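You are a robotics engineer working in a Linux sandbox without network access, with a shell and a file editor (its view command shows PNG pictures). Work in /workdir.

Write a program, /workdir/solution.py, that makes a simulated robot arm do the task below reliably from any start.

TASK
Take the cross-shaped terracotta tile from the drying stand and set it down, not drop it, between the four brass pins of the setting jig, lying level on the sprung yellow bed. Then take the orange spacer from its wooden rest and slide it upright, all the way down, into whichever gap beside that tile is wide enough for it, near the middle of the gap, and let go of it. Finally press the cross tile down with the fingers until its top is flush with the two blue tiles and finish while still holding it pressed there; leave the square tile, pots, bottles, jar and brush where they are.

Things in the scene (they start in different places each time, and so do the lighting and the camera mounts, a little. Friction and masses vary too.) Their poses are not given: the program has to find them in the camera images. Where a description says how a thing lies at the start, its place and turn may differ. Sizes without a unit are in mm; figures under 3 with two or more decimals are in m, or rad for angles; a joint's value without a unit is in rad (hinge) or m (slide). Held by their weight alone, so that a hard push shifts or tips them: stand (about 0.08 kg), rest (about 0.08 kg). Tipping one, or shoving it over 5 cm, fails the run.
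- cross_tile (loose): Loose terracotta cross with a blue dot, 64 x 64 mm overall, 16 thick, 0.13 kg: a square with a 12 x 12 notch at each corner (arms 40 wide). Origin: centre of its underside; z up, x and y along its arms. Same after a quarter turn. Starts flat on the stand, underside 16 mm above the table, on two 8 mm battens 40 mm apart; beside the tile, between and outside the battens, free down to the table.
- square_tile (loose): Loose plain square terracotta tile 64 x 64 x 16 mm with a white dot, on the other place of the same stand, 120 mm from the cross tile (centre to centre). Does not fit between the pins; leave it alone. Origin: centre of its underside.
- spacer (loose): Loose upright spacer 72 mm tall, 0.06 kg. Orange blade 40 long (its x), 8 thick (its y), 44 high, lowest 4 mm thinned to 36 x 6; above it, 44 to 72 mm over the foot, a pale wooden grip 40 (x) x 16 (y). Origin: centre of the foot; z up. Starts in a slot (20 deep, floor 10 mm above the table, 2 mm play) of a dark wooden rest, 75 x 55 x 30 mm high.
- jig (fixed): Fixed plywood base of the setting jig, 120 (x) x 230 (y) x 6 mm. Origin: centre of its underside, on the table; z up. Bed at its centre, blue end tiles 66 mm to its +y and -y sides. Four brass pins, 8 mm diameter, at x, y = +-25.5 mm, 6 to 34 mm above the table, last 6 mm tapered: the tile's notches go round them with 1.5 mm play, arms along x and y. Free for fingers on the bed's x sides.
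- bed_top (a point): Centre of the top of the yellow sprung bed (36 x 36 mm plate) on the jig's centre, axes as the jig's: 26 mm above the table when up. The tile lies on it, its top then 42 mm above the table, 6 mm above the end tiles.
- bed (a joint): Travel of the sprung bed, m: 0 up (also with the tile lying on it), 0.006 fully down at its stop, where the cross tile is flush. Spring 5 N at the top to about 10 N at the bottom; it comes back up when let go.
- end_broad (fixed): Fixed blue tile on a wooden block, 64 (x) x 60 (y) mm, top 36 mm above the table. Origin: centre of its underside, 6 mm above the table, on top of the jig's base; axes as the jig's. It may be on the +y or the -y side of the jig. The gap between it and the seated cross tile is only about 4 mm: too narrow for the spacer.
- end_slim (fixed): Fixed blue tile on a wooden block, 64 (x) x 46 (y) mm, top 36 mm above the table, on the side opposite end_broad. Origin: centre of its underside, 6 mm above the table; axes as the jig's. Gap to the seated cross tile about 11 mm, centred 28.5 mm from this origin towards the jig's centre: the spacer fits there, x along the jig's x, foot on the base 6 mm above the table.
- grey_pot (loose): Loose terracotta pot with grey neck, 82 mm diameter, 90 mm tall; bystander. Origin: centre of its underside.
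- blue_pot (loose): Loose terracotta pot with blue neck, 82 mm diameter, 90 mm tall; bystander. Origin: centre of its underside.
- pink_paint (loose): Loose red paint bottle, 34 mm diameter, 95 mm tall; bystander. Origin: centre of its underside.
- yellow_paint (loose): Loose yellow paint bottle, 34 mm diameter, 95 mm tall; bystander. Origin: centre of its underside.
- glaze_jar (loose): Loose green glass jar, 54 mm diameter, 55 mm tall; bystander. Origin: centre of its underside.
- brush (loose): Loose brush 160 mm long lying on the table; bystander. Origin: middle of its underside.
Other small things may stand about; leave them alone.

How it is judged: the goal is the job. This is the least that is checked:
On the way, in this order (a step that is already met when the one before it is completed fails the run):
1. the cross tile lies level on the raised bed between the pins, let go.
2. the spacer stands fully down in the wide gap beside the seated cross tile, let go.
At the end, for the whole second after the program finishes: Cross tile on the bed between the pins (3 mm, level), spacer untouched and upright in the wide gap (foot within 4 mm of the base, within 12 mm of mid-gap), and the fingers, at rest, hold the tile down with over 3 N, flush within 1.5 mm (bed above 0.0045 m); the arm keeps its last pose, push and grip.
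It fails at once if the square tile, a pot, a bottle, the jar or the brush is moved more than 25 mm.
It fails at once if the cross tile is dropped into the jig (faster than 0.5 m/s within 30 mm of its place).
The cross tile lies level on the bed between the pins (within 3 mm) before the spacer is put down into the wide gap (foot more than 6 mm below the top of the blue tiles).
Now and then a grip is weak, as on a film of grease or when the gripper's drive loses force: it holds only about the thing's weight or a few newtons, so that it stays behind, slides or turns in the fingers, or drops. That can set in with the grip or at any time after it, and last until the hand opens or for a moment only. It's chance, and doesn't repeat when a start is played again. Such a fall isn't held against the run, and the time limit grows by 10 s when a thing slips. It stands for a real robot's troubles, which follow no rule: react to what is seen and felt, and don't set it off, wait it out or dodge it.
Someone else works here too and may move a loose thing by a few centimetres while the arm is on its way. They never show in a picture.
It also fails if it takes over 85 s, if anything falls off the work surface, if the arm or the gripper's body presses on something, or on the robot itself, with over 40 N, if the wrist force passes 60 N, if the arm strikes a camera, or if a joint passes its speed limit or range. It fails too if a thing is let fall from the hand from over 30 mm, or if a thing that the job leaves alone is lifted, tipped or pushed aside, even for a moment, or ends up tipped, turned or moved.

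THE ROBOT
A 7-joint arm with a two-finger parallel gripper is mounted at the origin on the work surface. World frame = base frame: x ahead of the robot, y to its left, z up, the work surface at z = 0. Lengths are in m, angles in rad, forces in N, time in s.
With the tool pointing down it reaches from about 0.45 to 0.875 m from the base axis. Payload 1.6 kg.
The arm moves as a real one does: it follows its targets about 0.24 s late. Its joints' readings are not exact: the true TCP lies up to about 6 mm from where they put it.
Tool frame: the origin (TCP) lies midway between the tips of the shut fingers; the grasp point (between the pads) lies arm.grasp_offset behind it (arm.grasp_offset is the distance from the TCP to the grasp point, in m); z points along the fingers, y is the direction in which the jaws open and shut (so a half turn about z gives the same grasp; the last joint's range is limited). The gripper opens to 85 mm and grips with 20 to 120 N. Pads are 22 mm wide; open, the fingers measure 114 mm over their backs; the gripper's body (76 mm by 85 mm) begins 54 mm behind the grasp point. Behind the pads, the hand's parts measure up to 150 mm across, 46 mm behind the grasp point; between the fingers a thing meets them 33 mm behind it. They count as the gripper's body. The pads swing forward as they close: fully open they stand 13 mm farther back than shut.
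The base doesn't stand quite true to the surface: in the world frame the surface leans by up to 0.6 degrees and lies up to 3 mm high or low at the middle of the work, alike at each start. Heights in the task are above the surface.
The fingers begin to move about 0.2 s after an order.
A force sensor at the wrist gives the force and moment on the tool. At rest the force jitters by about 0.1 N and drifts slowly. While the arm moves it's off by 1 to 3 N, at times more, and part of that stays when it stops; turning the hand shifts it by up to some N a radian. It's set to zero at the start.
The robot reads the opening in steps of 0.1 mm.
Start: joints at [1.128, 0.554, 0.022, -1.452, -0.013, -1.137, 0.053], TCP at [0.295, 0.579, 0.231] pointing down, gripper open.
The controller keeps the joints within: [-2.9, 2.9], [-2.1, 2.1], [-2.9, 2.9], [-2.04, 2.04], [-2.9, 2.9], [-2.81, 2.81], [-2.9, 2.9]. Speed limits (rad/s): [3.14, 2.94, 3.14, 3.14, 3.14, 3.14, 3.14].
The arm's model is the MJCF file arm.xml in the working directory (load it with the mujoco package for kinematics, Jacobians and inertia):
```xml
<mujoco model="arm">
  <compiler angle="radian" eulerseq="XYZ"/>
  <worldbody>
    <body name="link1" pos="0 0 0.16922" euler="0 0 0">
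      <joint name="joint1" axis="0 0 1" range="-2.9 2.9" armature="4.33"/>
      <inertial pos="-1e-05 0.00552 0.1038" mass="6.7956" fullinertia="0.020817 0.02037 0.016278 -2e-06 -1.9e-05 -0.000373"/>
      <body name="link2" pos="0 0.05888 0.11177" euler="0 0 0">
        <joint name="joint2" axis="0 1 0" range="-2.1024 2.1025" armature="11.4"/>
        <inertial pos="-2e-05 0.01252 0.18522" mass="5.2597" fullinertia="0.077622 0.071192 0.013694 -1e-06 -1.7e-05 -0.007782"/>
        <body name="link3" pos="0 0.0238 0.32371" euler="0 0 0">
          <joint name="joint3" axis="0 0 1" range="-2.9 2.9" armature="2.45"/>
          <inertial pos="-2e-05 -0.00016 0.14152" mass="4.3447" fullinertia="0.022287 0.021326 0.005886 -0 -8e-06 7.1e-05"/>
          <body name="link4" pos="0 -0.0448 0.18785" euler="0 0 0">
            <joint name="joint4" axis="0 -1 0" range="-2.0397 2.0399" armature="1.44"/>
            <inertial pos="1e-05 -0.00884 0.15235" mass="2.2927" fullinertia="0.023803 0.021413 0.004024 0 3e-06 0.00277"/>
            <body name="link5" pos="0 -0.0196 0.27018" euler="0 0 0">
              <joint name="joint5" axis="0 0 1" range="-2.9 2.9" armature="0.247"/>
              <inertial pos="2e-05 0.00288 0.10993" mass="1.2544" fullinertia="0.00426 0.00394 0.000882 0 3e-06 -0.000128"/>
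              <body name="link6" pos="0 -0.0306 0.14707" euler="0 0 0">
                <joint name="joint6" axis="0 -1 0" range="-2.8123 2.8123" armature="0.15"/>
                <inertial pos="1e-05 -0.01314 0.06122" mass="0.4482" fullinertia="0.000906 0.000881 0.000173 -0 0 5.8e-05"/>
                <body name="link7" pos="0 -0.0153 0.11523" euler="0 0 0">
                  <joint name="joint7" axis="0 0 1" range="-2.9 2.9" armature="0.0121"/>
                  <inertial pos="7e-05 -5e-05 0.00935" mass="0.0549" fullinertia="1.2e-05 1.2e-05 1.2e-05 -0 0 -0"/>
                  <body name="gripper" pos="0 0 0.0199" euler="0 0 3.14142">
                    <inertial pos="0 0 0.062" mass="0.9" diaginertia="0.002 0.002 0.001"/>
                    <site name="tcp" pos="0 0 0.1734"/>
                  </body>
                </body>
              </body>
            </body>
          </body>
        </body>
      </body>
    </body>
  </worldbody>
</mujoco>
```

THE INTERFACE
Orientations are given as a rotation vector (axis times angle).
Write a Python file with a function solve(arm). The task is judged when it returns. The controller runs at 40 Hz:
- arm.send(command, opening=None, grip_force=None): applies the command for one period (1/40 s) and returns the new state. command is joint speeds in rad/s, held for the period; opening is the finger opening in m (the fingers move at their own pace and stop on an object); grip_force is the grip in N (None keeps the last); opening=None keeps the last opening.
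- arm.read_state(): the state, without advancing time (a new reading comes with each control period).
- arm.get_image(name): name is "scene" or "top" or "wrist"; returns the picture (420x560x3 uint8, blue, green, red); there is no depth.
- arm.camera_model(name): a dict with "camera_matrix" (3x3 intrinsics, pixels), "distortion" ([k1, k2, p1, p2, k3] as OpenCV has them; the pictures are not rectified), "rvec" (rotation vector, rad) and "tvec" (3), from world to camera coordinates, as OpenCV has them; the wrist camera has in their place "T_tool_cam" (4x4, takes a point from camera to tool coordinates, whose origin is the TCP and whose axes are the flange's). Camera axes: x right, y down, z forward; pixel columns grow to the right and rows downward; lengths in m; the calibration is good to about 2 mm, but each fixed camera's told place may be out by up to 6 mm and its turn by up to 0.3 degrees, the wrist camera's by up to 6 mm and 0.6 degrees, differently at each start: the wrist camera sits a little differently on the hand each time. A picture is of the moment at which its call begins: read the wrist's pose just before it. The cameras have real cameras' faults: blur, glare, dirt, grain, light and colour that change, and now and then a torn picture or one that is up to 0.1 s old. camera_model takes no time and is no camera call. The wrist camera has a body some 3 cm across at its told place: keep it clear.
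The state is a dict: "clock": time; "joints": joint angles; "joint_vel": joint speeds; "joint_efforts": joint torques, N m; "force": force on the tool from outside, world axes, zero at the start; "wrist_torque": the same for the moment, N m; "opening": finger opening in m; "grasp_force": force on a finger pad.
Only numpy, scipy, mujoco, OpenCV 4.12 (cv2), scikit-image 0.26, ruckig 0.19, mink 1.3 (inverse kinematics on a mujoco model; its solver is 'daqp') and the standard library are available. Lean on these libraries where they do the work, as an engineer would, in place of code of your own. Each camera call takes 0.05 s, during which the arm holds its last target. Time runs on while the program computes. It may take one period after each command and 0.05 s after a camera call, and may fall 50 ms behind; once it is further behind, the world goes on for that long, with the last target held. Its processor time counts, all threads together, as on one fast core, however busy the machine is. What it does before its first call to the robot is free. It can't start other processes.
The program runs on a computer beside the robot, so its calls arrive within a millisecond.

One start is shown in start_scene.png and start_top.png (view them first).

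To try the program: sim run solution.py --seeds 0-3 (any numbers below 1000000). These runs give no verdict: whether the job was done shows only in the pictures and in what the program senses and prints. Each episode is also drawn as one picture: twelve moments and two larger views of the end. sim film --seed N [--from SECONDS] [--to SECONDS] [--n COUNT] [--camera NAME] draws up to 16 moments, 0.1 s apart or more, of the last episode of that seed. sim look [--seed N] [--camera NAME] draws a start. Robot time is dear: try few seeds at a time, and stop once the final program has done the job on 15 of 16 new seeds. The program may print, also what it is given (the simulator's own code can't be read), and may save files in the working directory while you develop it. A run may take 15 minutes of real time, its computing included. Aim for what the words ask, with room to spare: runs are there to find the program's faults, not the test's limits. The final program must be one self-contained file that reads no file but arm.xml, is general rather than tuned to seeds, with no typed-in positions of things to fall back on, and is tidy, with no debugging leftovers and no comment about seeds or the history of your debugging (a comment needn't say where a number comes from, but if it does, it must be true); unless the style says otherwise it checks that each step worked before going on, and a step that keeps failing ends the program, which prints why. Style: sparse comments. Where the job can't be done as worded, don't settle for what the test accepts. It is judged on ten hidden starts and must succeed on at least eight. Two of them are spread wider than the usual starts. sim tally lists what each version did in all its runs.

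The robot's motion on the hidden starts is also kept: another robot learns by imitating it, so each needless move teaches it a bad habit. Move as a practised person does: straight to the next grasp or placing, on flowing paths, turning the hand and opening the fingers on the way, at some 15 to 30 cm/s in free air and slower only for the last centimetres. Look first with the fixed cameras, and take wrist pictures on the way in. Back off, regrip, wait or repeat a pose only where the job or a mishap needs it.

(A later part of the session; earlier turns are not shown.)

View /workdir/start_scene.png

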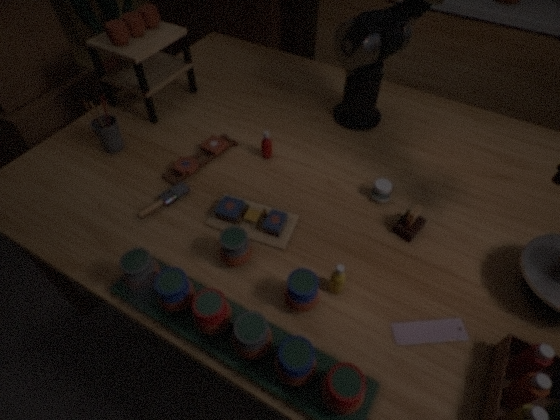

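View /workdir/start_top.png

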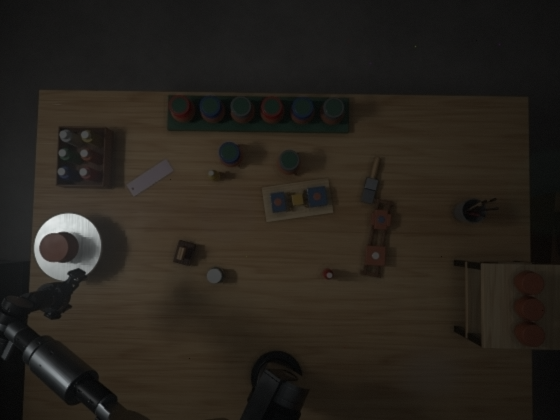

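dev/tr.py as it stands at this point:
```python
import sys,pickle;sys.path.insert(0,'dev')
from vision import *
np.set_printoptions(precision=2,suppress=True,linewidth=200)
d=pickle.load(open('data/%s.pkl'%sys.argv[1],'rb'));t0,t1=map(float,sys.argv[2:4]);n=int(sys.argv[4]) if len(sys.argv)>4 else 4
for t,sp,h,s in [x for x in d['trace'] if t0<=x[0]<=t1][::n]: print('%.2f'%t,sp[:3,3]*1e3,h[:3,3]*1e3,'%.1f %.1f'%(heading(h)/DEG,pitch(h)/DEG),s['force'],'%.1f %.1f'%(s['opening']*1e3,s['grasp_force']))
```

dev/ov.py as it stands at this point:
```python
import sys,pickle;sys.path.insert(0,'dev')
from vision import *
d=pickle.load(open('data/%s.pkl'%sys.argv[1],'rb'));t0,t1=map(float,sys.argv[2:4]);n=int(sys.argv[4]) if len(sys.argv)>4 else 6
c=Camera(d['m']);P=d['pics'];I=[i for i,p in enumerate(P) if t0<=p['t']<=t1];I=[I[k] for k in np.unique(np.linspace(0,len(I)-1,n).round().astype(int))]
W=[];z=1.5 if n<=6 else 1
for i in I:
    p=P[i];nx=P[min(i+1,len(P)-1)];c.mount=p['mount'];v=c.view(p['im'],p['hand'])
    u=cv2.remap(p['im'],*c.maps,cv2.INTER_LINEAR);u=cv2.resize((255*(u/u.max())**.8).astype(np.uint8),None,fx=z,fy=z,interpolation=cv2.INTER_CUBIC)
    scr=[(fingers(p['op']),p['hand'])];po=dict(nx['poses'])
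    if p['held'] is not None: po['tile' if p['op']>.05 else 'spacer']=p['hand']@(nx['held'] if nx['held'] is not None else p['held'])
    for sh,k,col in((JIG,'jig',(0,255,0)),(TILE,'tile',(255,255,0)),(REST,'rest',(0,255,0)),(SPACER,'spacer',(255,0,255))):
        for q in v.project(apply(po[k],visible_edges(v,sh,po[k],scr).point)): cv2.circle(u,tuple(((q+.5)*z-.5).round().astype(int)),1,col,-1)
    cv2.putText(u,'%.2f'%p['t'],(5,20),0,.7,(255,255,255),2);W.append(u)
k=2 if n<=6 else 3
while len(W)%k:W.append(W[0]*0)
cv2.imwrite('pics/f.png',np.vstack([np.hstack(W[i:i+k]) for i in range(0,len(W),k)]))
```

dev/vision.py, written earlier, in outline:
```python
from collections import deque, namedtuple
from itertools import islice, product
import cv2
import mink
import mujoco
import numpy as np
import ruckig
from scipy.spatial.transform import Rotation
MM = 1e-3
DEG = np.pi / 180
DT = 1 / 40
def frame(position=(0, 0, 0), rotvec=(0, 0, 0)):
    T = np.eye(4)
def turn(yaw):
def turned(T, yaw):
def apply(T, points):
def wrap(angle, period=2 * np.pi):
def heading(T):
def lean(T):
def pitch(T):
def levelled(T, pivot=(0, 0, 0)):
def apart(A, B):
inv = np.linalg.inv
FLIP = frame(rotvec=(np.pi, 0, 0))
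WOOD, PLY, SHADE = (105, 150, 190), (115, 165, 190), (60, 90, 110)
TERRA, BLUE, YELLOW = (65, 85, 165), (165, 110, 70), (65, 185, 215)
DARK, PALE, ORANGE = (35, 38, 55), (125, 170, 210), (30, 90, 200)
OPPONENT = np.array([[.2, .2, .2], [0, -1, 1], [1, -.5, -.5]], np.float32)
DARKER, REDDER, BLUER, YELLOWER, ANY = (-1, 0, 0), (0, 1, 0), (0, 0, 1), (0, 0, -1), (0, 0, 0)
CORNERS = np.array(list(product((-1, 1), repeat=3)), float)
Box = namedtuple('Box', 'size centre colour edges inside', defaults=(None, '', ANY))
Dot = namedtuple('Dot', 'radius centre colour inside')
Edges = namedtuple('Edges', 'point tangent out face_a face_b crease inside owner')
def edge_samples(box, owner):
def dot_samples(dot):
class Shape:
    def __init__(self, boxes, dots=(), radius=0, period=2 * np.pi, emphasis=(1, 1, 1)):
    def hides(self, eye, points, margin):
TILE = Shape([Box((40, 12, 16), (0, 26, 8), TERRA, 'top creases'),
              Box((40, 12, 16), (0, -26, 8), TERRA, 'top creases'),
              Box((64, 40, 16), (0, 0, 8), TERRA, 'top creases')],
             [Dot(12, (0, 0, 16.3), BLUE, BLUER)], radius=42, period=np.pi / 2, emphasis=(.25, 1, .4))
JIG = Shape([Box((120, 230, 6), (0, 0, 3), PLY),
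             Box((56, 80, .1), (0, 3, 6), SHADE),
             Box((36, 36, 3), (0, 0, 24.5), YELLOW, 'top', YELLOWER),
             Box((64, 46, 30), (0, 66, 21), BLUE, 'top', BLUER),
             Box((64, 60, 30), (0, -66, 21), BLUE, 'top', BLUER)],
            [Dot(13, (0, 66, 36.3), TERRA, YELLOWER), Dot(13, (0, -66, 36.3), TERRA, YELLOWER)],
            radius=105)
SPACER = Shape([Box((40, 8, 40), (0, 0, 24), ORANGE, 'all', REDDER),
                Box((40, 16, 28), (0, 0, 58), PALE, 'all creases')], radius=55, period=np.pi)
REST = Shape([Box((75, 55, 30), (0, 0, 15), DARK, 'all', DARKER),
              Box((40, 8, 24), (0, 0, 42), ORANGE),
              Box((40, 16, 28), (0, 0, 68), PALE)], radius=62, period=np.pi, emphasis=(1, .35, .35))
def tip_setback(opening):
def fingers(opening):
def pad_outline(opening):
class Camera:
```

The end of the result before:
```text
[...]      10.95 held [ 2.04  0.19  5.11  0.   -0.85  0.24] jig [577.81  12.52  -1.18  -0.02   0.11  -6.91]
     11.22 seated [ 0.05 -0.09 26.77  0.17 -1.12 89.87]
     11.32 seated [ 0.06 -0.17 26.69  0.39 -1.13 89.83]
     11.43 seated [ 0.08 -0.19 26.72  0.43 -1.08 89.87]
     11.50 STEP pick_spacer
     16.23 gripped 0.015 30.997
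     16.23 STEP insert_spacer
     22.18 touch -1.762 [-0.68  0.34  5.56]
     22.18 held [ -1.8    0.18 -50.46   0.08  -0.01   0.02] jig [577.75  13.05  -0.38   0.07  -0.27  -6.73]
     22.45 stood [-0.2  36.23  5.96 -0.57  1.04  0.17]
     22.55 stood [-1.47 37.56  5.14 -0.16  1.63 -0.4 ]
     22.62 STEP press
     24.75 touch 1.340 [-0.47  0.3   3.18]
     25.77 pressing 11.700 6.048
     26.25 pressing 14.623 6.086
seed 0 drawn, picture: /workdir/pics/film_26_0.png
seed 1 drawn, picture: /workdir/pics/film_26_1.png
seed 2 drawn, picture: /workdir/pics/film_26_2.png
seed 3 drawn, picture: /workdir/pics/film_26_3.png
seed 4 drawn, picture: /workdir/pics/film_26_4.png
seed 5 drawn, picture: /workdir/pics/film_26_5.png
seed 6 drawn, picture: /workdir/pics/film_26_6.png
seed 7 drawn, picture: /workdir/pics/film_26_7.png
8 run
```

```bash
cd /workdir; awk '$1>3 && $1<7.5' data/r22220056188.txt; python dev/tr.py r22220056188 4 7.4 4;  awk '$1>16 && $1<21' data/r22227598692.txt;python dev/tr.py r22227598692 18 21 3; python dev/ov.py r22227598692 18.5 21
```

View /workdir/pics/f.png

```text
  4.34 match TILE 0.880 [ 595. -300.   16.    0.    0.   -5.]
  4.34 see TILE 0.82 [ 593.91 -300.49   12.08    0.36    0.45   -7.66]
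  4.52 match TILE 0.940 [ 598.91 -290.49   12.08    0.      0.     -7.66]
  4.52 see TILE 0.95 [ 598.05 -289.5    12.75   -0.01    0.34   -7.01]
  4.69 see TILE 0.9 [ 597.12 -289.42   11.02    0.01    1.1    -6.87]
  4.87 see TILE 0.76 [ 596.6  -291.27    6.14   -1.02   -0.74   -5.78]
  5.04 see TILE 0.94 [ 596.85 -288.92   -2.28   -1.37    1.1    -6.5 ]
  5.22 see TILE 0.97 [ 596.   -288.67    5.66   -1.31    2.42   -6.4 ]
  5.39 see TILE 0.97 [ 596.09 -289.35   11.18   -0.83    2.28   -6.71]
  6.72 gripped 0.063 31.736
  6.72 STEP seat_tile
  6.74 see TILE 0.94 [ 2.04  0.12 10.29 -0.01  1.08 -0.01]
  7.12 see TILE 0.86 [ 2.    0.04 10.77 -0.    1.64 -0.  ]
  7.49 see TILE 0.79 [ 1.71  0.09 10.52  0.01  2.2   0.05]
4.02 [ 632.37 -171.36  130.  ] [ 646.67 -112.88  130.63] 2.3 -0.1 [ 0.66  1.62 -1.26] 85.0 0.0
4.12 [ 624.77 -197.26  130.  ] [ 641.47 -139.42  130.63] 0.5 -0.1 [ 0.42  2.3  -1.95] 85.0 0.0
4.22 [ 616.12 -222.84  130.  ] [ 635.18 -165.73  130.63] -1.2 -0.1 [ 1.35  1.93 -0.16] 85.0 0.0
4.32 [ 606.67 -247.41  130.  ] [ 627.82 -191.76  130.64] -2.8 -0.1 [ 0.18  1.49 -2.6 ] 85.0 0.0
4.47 [ 594.67 -275.21  129.88] [ 614.78 -230.12  130.65] -4.4 -0.1 [-0.46  2.35 -0.79] 85.0 0.0
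4.62 [ 590.74 -293.58  122.71] [ 601.94 -261.88  130.39] -5.1 -0.1 [ 0.33  2.52 -0.68] 85.0 0.0
4.77 [ 594.05 -299.31   99.21] [ 594.16 -283.94  125.87] -6.0 -0.1 [0.63 0.95 1.63] 85.0 0.0
4.87 [ 595.8  -293.74   74.3 ] [ 593.77 -293.02  116.3 ] -6.7 -0.1 [1.1  3.45 2.28] 85.0 0.0
5.02 [ 597.16 -289.34   52.21] [ 595.75 -296.17   92.  ] -7.2 -0.1 [ 0.35  2.02 -0.12] 85.0 0.0
5.17 [ 597.05 -289.41   38.04] [ 596.25 -293.16   65.09] -7.1 0.0 [ 0.77  3.06 -0.97] 85.0 0.0
5.32 [ 596.77 -288.99   26.46] [ 596.79 -290.9    46.06] -6.9 0.1 [0.5  2.52 0.13] 85.0 0.0
5.47 [ 595.87 -288.72   19.5 ] [ 597.32 -290.2    33.82] -6.7 -0.1 [-0.27  2.07 -0.3 ] 85.0 0.0
5.57 [ 595.97 -288.98   21.76] [ 596.9  -289.56   26.7 ] -6.5 -0.0 [0.55 3.03 0.15] 85.0 0.0
5.67 [ 595.88 -288.84   24.37] [ 596.37 -289.18   23.04] -6.5 0.0 [ 0.2   2.29 -0.22] 85.0 0.0
5.77 [ 595.75 -288.75   22.09] [ 596.36 -289.17   22.82] -6.5 -0.0 [0.07 2.57 0.03] 85.0 0.0
5.87 [ 595.67 -288.74   15.54] [ 596.4  -289.19   23.03] -6.5 -0.0 [ 0.21  2.37 -0.08] 85.0 0.0
5.97 [ 595.56 -288.69    8.56] [ 596.93 -289.42   22.14] -6.5 -0.2 [0.35 2.16 0.01] 85.0 0.0
6.07 [ 595.29 -288.56    3.44] [ 597.   -289.45   17.69] -6.5 -0.2 [ 0.58  2.5  -0.02] 85.0 0.0
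6.17 [ 595.11 -288.48    2.59] [ 596.23 -289.11   10.97] -6.5 -0.1 [ 0.15  2.58 -0.86] 85.0 0.0
6.27 [ 595.24 -288.53    2.59] [ 595.44 -288.77    5.82] -6.5 0.0 [-0.    2.27 -0.27] 85.0 0.0
6.37 [ 595.44 -288.62    2.59] [ 595.41 -288.75    3.82] -6.5 0.0 [-0.24  2.3   0.21] 85.0 0.0
6.47 [ 595.45 -288.62    2.59] [ 595.68 -288.87    3.45] -6.5 -0.0 [0.01 2.15 0.11] 85.0 0.0
6.57 [ 595.45 -288.62    2.59] [ 595.79 -288.92    3.33] -6.5 -0.1 [0.1  2.37 0.15] 82.6 0.0
6.67 [ 595.45 -288.62    2.59] [ 595.77 -288.91    3.15] -6.5 -0.1 [0.19 2.17 0.27] 69.4 0.0
6.82 [ 595.45 -288.62    3.53] [ 595.98 -289.03    3.29] -6.5 -0.1 [-2.17  2.19 10.29] 63.5 34.1
6.92 [ 595.45 -288.62    9.88] [ 595.97 -289.04    3.29] -6.5 -0.1 [-2.12  2.14 10.57] 63.5 34.1
7.02 [ 595.45 -288.62   24.16] [ 595.67 -288.67    3.86] -6.5 -0.0 [ 0.92  2.14 -1.25] 63.5 33.2
7.12 [ 595.45 -288.62   50.13] [ 594.36 -287.82    9.14] -6.4 0.2 [ 0.27  2.38 -3.05] 63.5 33.2
7.27 [ 595.44 -288.6    77.62] [ 595.45 -288.29   32.11] -6.4 0.1 [ 0.29  3.1  -0.93] 63.5 33.2
7.37 [ 594.91 -286.59   98.16] [ 596.35 -288.68   52.42] -6.4 -0.1 [ 0.54  2.02 -1.65] 63.5 33.2
 16.29 gripped 0.015 31.092
 16.29 STEP insert_spacer
 16.32 see SPACER 0.71 [ -0.77   0.12 -48.1    0.11   0.35   0.01]
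 16.72 see SPACER 0.67 [  1.46   0.06 -48.06   0.04  -1.08   0.02]
 17.12 see SPACER 0.74 [ -0.76  -0.03 -50.26   0.04  -0.58  -0.  ]
 17.52 see SPACER 0.97 [ -1.15   0.07 -50.39   0.11  -0.33   0.01]
 17.74 see SPACER 1.0 [ -1.54   0.06 -50.89   0.11  -0.25   0.01]
 17.74 match JIG 0.700 [ 616.48   95.02   -1.38    0.      0.   -175.47]
 17.74 see JIG 0.97 [ 616.51   95.07   -1.07   -0.66    0.33 -175.58]
 17.74 tile in jig 0.8009004 [-0.88  0.44 29.1   2.03 -1.71 90.47]
 17.92 see SPACER 0.98 [ -1.34   0.09 -50.53   0.14  -0.29   0.03]
 17.92 see JIG 0.99 [ 616.23   95.24   -0.66    0.05    0.38 -175.29]
 17.92 tile in jig 0.94736844 [-1.05  1.04 29.21  2.26 -0.41 90.  ]
 18.09 see SPACER 0.99 [ -1.35   0.12 -50.62   0.17  -0.29   0.03]
 18.09 see JIG 1.0 [ 616.09   95.15   -0.17    0.08    0.24 -175.28]
 18.09 tile in jig 0.9448773 [-0.33  1.11 29.35  0.96  1.12 89.56]
 18.27 see SPACER 0.98 [ -1.46   0.09 -50.73   0.14  -0.23   0.03]
 18.27 see JIG 1.0 [ 615.89   95.19    0.03   -0.04    0.09 -175.21]
 18.27 tile in jig 0.98096544 [ 1.04  0.82 25.2  -0.63  1.25 89.69]
 18.44 see SPACER 0.9 [ -1.22   0.03 -50.51   0.1   -0.36   0.02]
 18.44 see JIG 0.98 [ 615.45   94.71   -5.98   -0.07   -0.02 -175.22]
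 18.44 tile in jig 0.9879948 [ 0.58  0.81 24.82  0.94  1.58 89.43]
 18.62 see SPACER 0.87 [ -1.14   0.04 -50.6    0.1   -0.42   0.01]
 18.62 see JIG 1.0 [ 616.02   94.98    0.39   -0.06    0.18 -175.35]
 18.62 tile in jig 0.9871494 [ 0.81  0.69 24.67  0.34  1.64 89.58]
 18.79 see SPACER 0.83 [ -1.17   0.05 -50.87   0.14  -0.51   0.02]
 18.79 see JIG 0.99 [ 615.95   95.      0.32    0.06    0.13 -175.27]
 18.79 tile in jig 0.9893617 [ 0.81  0.83 24.86  0.13  1.66 89.58]
 19.89 touch 27.328 [-0.33 -2.01  3.06]
 19.89 held [ -1.17   0.04 -50.6    0.1   -0.42   0.02] jig [ 615.95   94.98    0.32   -0.06    0.13 -175.27]
 20.17 see SPACER 0.55 [619.34  57.96  35.52   2.23  -0.82   3.24]
 20.17 stood [  -0.35   37.96   32.67   -0.01   -0.38 -179.95]
 20.27 see SPACER 0.32 [621.28  58.97  35.19   0.84  -0.81   4.9 ]
 20.27 stood [  -0.35   37.96   32.67   -0.01   -0.38 -179.95]
 20.34 STEP press
18.02 [619.61  59.7  159.71] [615.78  91.15 166.84] 4.4 0.1 [ 0.87 -2.13 -0.65] 15.5 30.9
18.09 [619.9   57.47 146.01] [617.72  78.02 166.39] 4.3 0.0 [ 2.16 -2.6  -0.39] 15.5 30.9
18.22 [619.89  57.85 129.12] [619.94  65.04 159.75] 4.4 -0.2 [ 1.73 -2.53 -0.73] 15.5 30.9
18.34 [619.9   57.75 112.04] [620.45  60.52 144.12] 4.6 -0.1 [ 0.39 -3.31 -0.93] 15.5 30.9
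18.42 [619.82  57.79 107.23] [620.13  59.55 132.51] 4.7 -0.0 [ 1.51 -1.83 -0.12] 15.5 30.9
18.54 [619.81  57.78 106.75] [619.72  58.73 116.79] 4.7 0.1 [ 1.16 -1.22 -1.6 ] 15.5 30.9
18.62 [619.76  57.72 107.2 ] [619.66  58.42 111.47] 4.7 0.1 [ 1.65 -1.72 -1.36] 15.5 30.9
18.74 [619.71  57.63 105.19] [620.16  58.22 108.83] 4.8 0.0 [ 1.5  -2.18 -0.53] 15.5 30.9
18.87 [619.72  57.44 100.85] [620.69  58.16 107.95] 4.8 -0.1 [ 1.02 -1.87 -0.61] 15.5 30.9
18.94 [619.58  57.36  98.97] [620.66  57.97 106.28] 4.8 -0.1 [ 0.94 -1.56 -0.15] 15.5 30.9
19.02 [619.45  57.35  97.87] [620.52  57.76 103.99] 4.8 -0.1 [ 1.04 -1.77 -0.3 ] 15.5 30.9
19.09 [619.44  57.36  96.28] [620.26  57.55 101.68] 4.7 -0.1 [ 1.   -1.72 -0.42] 15.5 30.9
19.17 [619.48  57.41  94.63] [620.09  57.43  99.78] 4.7 -0.0 [ 1.11 -1.93 -0.57] 15.5 30.9
19.24 [619.51  57.44  92.98] [620.08  57.41  98.19] 4.7 -0.1 [ 1.33 -1.98 -0.79] 15.5 30.9
19.32 [619.51  57.48  91.33] [620.1   57.43  96.63] 4.7 -0.1 [ 1.39 -1.79 -0.49] 15.5 30.9
19.39 [619.5   57.5   89.68] [620.12  57.46  95.02] 4.7 -0.1 [ 1.3  -2.05 -0.33] 15.5 30.9
19.47 [619.5   57.52  88.03] [620.11  57.49  93.36] 4.7 -0.1 [ 1.32 -1.89 -0.37] 15.5 30.9
19.54 [619.51  57.53  86.38] [620.1   57.51  91.69] 4.7 -0.1 [ 1.44 -2.04 -0.22] 15.5 30.9
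19.62 [619.52  57.55  84.73] [620.09  57.53  90.03] 4.7 -0.1 [ 1.77 -2.06 -0.03] 15.5 30.9
19.69 [619.52  57.56  82.69] [620.09  57.55  88.37] 4.7 -0.1 [ 1.33 -1.58  0.05] 15.5 30.9
19.77 [619.53  57.57  79.75] [620.11  57.57  86.7 ] 4.7 -0.1 [ 1.43 -2.48 -0.48] 15.5 30.9
19.84 [619.52  57.57  76.75] [620.24  57.46  84.91] 4.7 -0.1 [ 1.6  -2.89  2.28] 15.5 31.3
19.92 [619.49  57.61  83.56] [620.5   57.13  82.79] 4.8 -0.1 [ 1.11 -4.08  3.05] 15.5 31.4
19.99 [619.49  57.61  83.56] [620.48  56.86  80.47] 4.7 -0.1 [ 2.06 -4.82  3.49] 15.5 31.5
20.07 [619.49  57.61  83.56] [620.41  56.74  80.2 ] 4.7 -0.1 [ 1.75 -4.82  3.36] 15.5 31.4
20.14 [619.49  57.61  83.56] [619.84  57.29  80.76] 4.7 0.0 [ 1.64 -1.2   0.74] 21.4 0.0
20.27 [619.49  57.61  86.71] [619.64  57.53  82.17] 4.6 -0.0 [ 1.36 -1.57  0.14] 32.0 0.0
20.39 [619.57  57.72  95.9 ] [619.27  57.16  83.69] 4.6 0.0 [ 0.92 -1.61 -0.03] 32.0 0.0
20.47 [620.13  59.27 104.47] [619.12  56.98  86.04] 4.6 0.1 [ 1.67 -1.5  -0.05] 32.0 0.0
20.54 [619.96  64.07 111.85] [619.4   56.99  90.9 ] 4.6 0.1 [ 1.12 -2.44  0.45] 32.0 0.0
20.62 [619.05  72.32 115.76] [620.05  58.18  97.8 ] 4.6 0.0 [ 0.27 -2.45 -0.19] 22.4 0.0
20.69 [617.81  82.26 115.21] [620.55  61.41 105.07] 4.7 -0.1 [ 0.89 -2.34  0.24] 11.2 0.0
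20.77 [616.46  91.82 110.46] [620.52  67.2  110.75] 4.7 -0.2 [ 1.22 -2.68  1.49] 0.7 0.0
20.84 [615.55  99.02 103.36] [619.9   75.06 113.27] 4.7 -0.2 [ 0.85 -2.9   1.66] 0.0 0.0
20.92 [615.12 102.51  95.86] [618.69  83.59 112.7 ] 4.9 -0.2 [ 1.   -1.42  1.44] 0.0 0.0
20.99 [614.99 103.29  88.36] [618.34  91.6  109.37] 5.0 -0.2 [ 0.56 -1.11  0.7 ] 0.0 0.0
```

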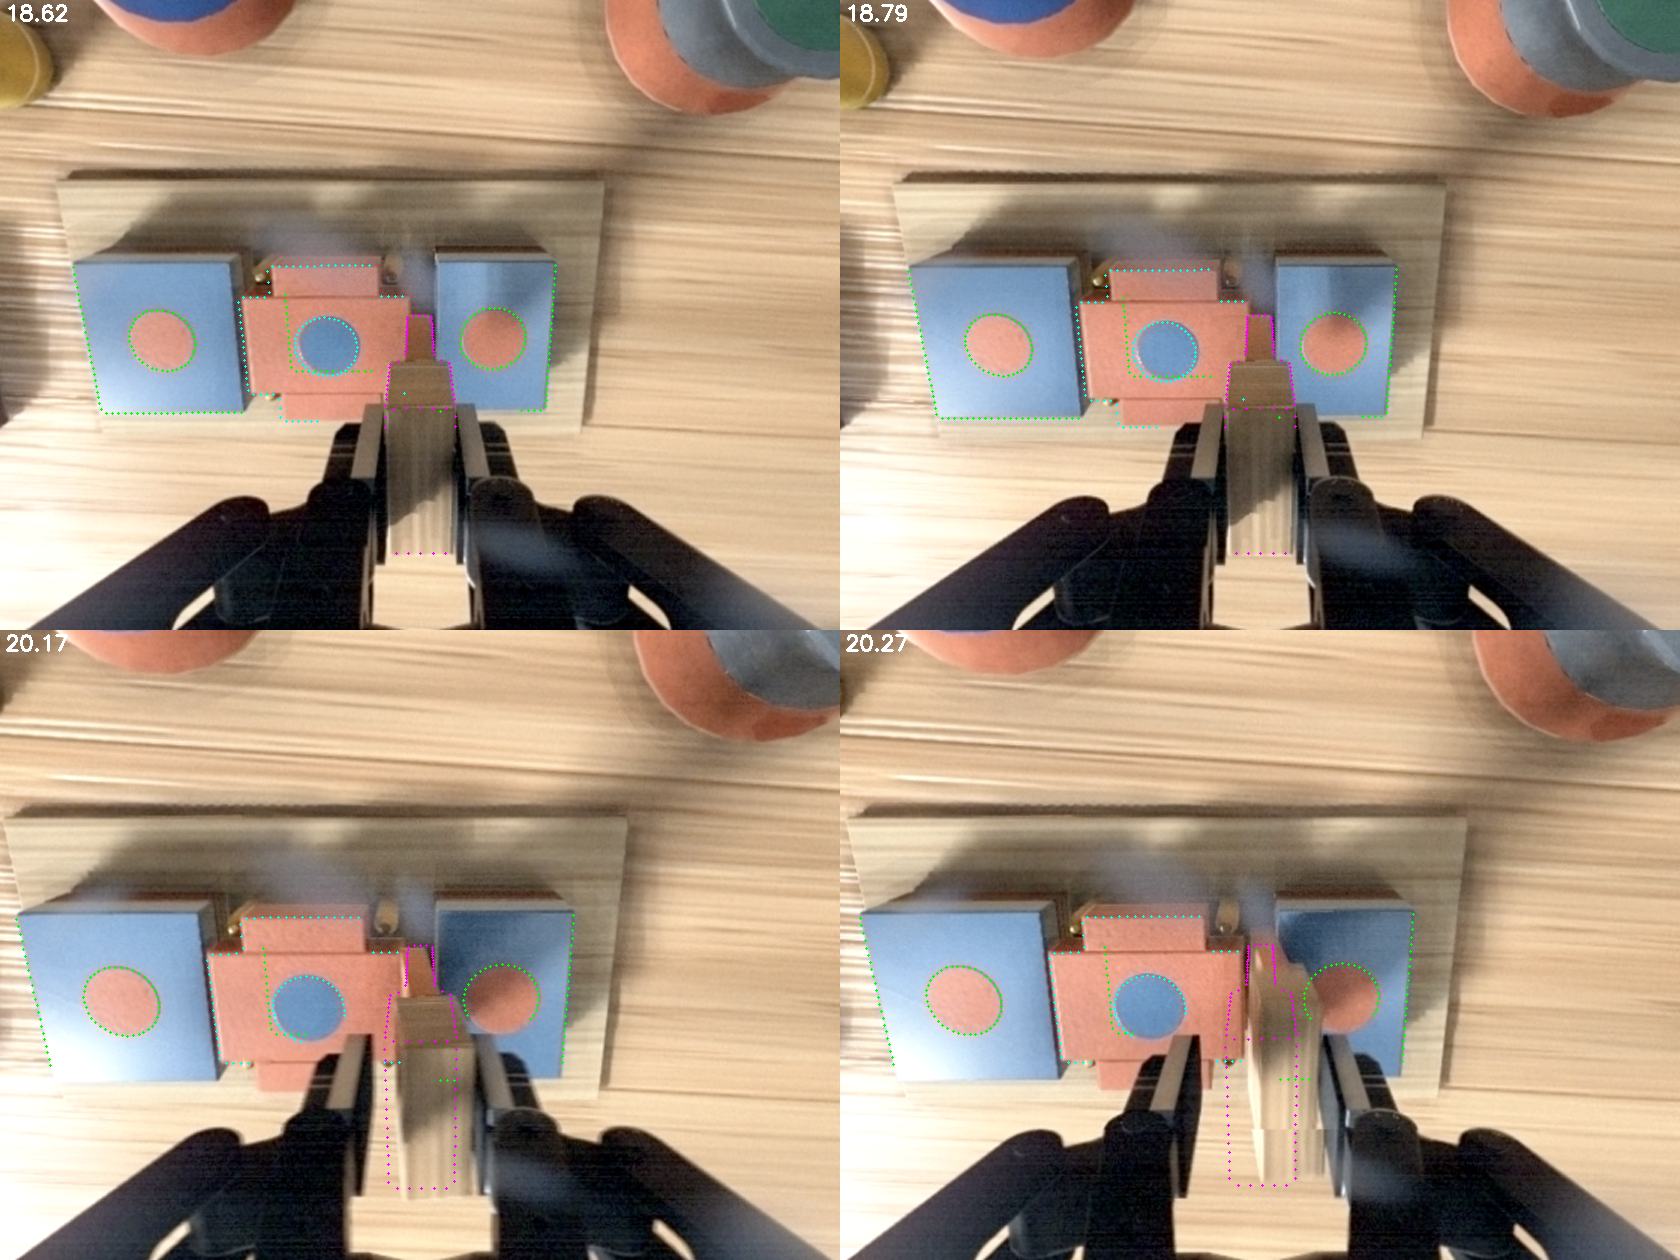

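```bash
cd /workdir; cat > dev/t6.py <<'E'
import sys,pickle,glob;sys.path.insert(0,'dev')
from vision import *
from collections import defaultdict
for f in sorted(glob.glob('data/r22[12]*.pkl')):
    d=pickle.load(open(f,'rb'));c=Camera(d['m']);P=d['pics'];R=defaultdict(list)
    for p,nx in zip(P,P[1:]):
        c.mount=p['mount'];v=c.view(p['im'],p['hand']);scr=[(fingers(p['op']),p['hand'])];po=dict(nx['poses']);items=[]
        if p['held'] is not None and nx['held'] is not None:
            sh=TILE if p['op']>.05 else SPACER;T=p['hand']@nx['held'];items.append(('T' if sh is TILE else 'S',sh,T,list(scr)));scr.append((sh,T))
            if sh is SPACER: scr.append((TILE,po['tile']))
            if apart(p['hand'],po['jig'])<.045 and p['hand'][2,3]<.125: items.append(('J'+items[0][0],JIG,po['jig'],scr))
        for n,sh,T,s in items:
            q,T=fit(v,sh,T,np.array([.01,.01,.01,.005,.005,.01]),s)
            if q<.6: continue
            e=visible_edges(v,sh,T,s);t,nr,tr=find_steps(v,e,T,2);w=apply(T,e.point);er=((t-v.project(w))*nr).sum(1)*np.linalg.norm(w-v.eye,axis=1)/.379
            for k in np.unique(e.owner):
                for cr in(0,1):
                    eye=apply(inv(T),v.eye);m=(e.owner==k)&(tr>.5)&((np.minimum(((eye-e.point)*e.face_a).sum(1),((eye-e.point)*e.face_b).sum(1))>.005)==cr)
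                    if m.sum()>3:R[n+str(k)+'c'*cr].append(np.median(er[m]))
    print(' '.join('%s %.2f'%(k,np.median(v)) for k,v in sorted(R.items())))
E
python dev/t6.py; python dev/ov.py r22166912421 9.5 11.5
```

View /workdir/pics/f.png

```text
JS-1 -0.07 JS3 -0.08 JS4 -0.07 JT-1 -0.05 JT3 -0.00 JT4 -0.08 S0 0.09 S1 -0.02 S1c -0.01 T-1 -0.00 T0 -0.07 T1 0.05 T2 0.05 T2c -0.03
JS-1 -0.11 JS3 0.03 JS4 -0.11 JT-1 -0.01 JT2 0.60 JT3 0.01 JT4 -0.07 S0 -0.01 S1 -0.01 S1c 0.02 T-1 0.01 T0 0.04 T1 0.00 T2 -0.04 T2c 0.02
JS-1 -0.07 JS3 -0.20 JS4 -0.06 JT-1 -0.02 JT2 0.06 JT3 0.00 JT4 -0.11 S0 0.01 S1 0.00 S1c 0.02 T-1 -0.02 T0 -0.03 T1 0.11 T2 0.05 T2c -0.02
JS-1 -0.06 JS3 -0.10 JS4 -0.06 JT-1 -0.02 JT3 0.01 JT4 -0.01 S0 0.03 S1 -0.03 S1c 0.02 T-1 0.06 T0 0.05 T1 -0.05 T2 0.03 T2c -0.04
JS-1 -0.08 JS3 -0.10 JS4 -0.09 JT-1 -0.03 JT3 0.00 JT4 -0.03 S0 0.10 S1 -0.02 S1c 0.01 T-1 0.05 T0 0.02 T1 0.06 T2 0.05 T2c -0.08
JS-1 -0.13 JS3 -0.05 JS4 -0.09 JT-1 -0.01 JT3 -0.00 JT4 -0.02 S0 0.04 S1 0.00 S1c 0.01 T-1 -0.03 T0 -0.25 T1 0.02 T2 -0.02 T2c 0.08
JS-1 -0.18 JS3 -0.46 JS4 -0.13 JT-1 0.02 JT3 -0.02 JT4 0.03 S0 -0.06 S1 -0.01 S1c 0.03 T-1 0.07 T0 -0.01 T1 0.03 T2 0.07 T2c -0.06
JS-1 -0.11 JS3 -0.16 JS4 -0.07 JT-1 -0.02 JT2 0.12 JT3 -0.00 JT4 -0.03 S0 0.03 S1 -0.03 S1c 0.02 T-1 0.01 T0 -0.01 T1 0.10 T2 0.04 T2c -0.06
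```

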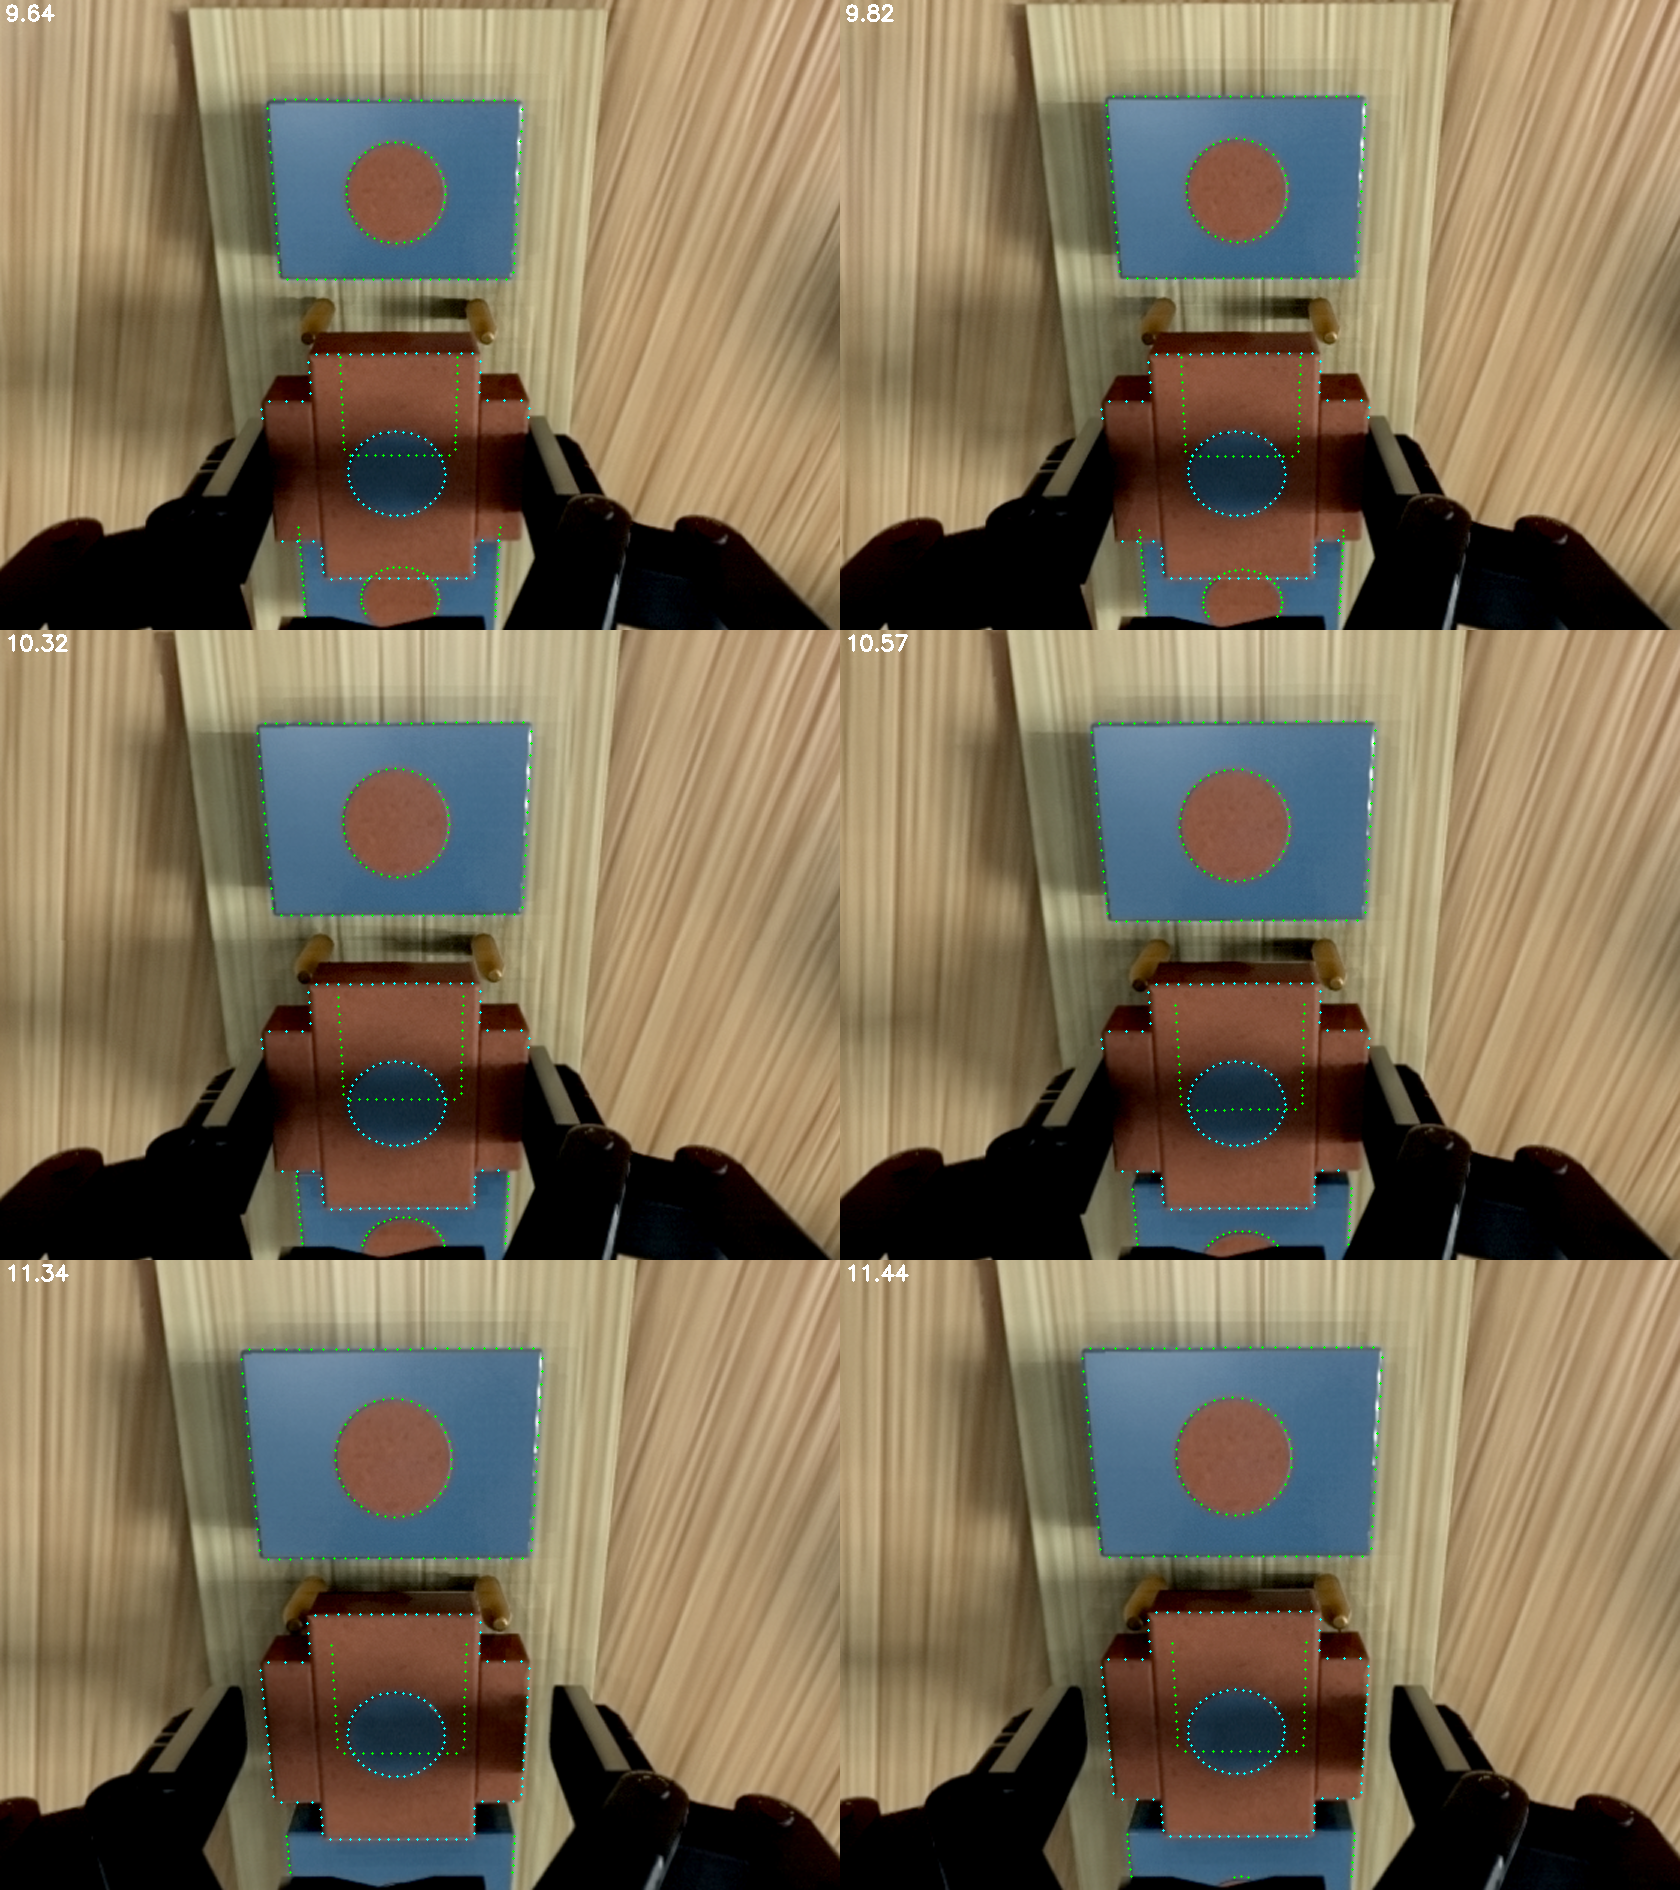

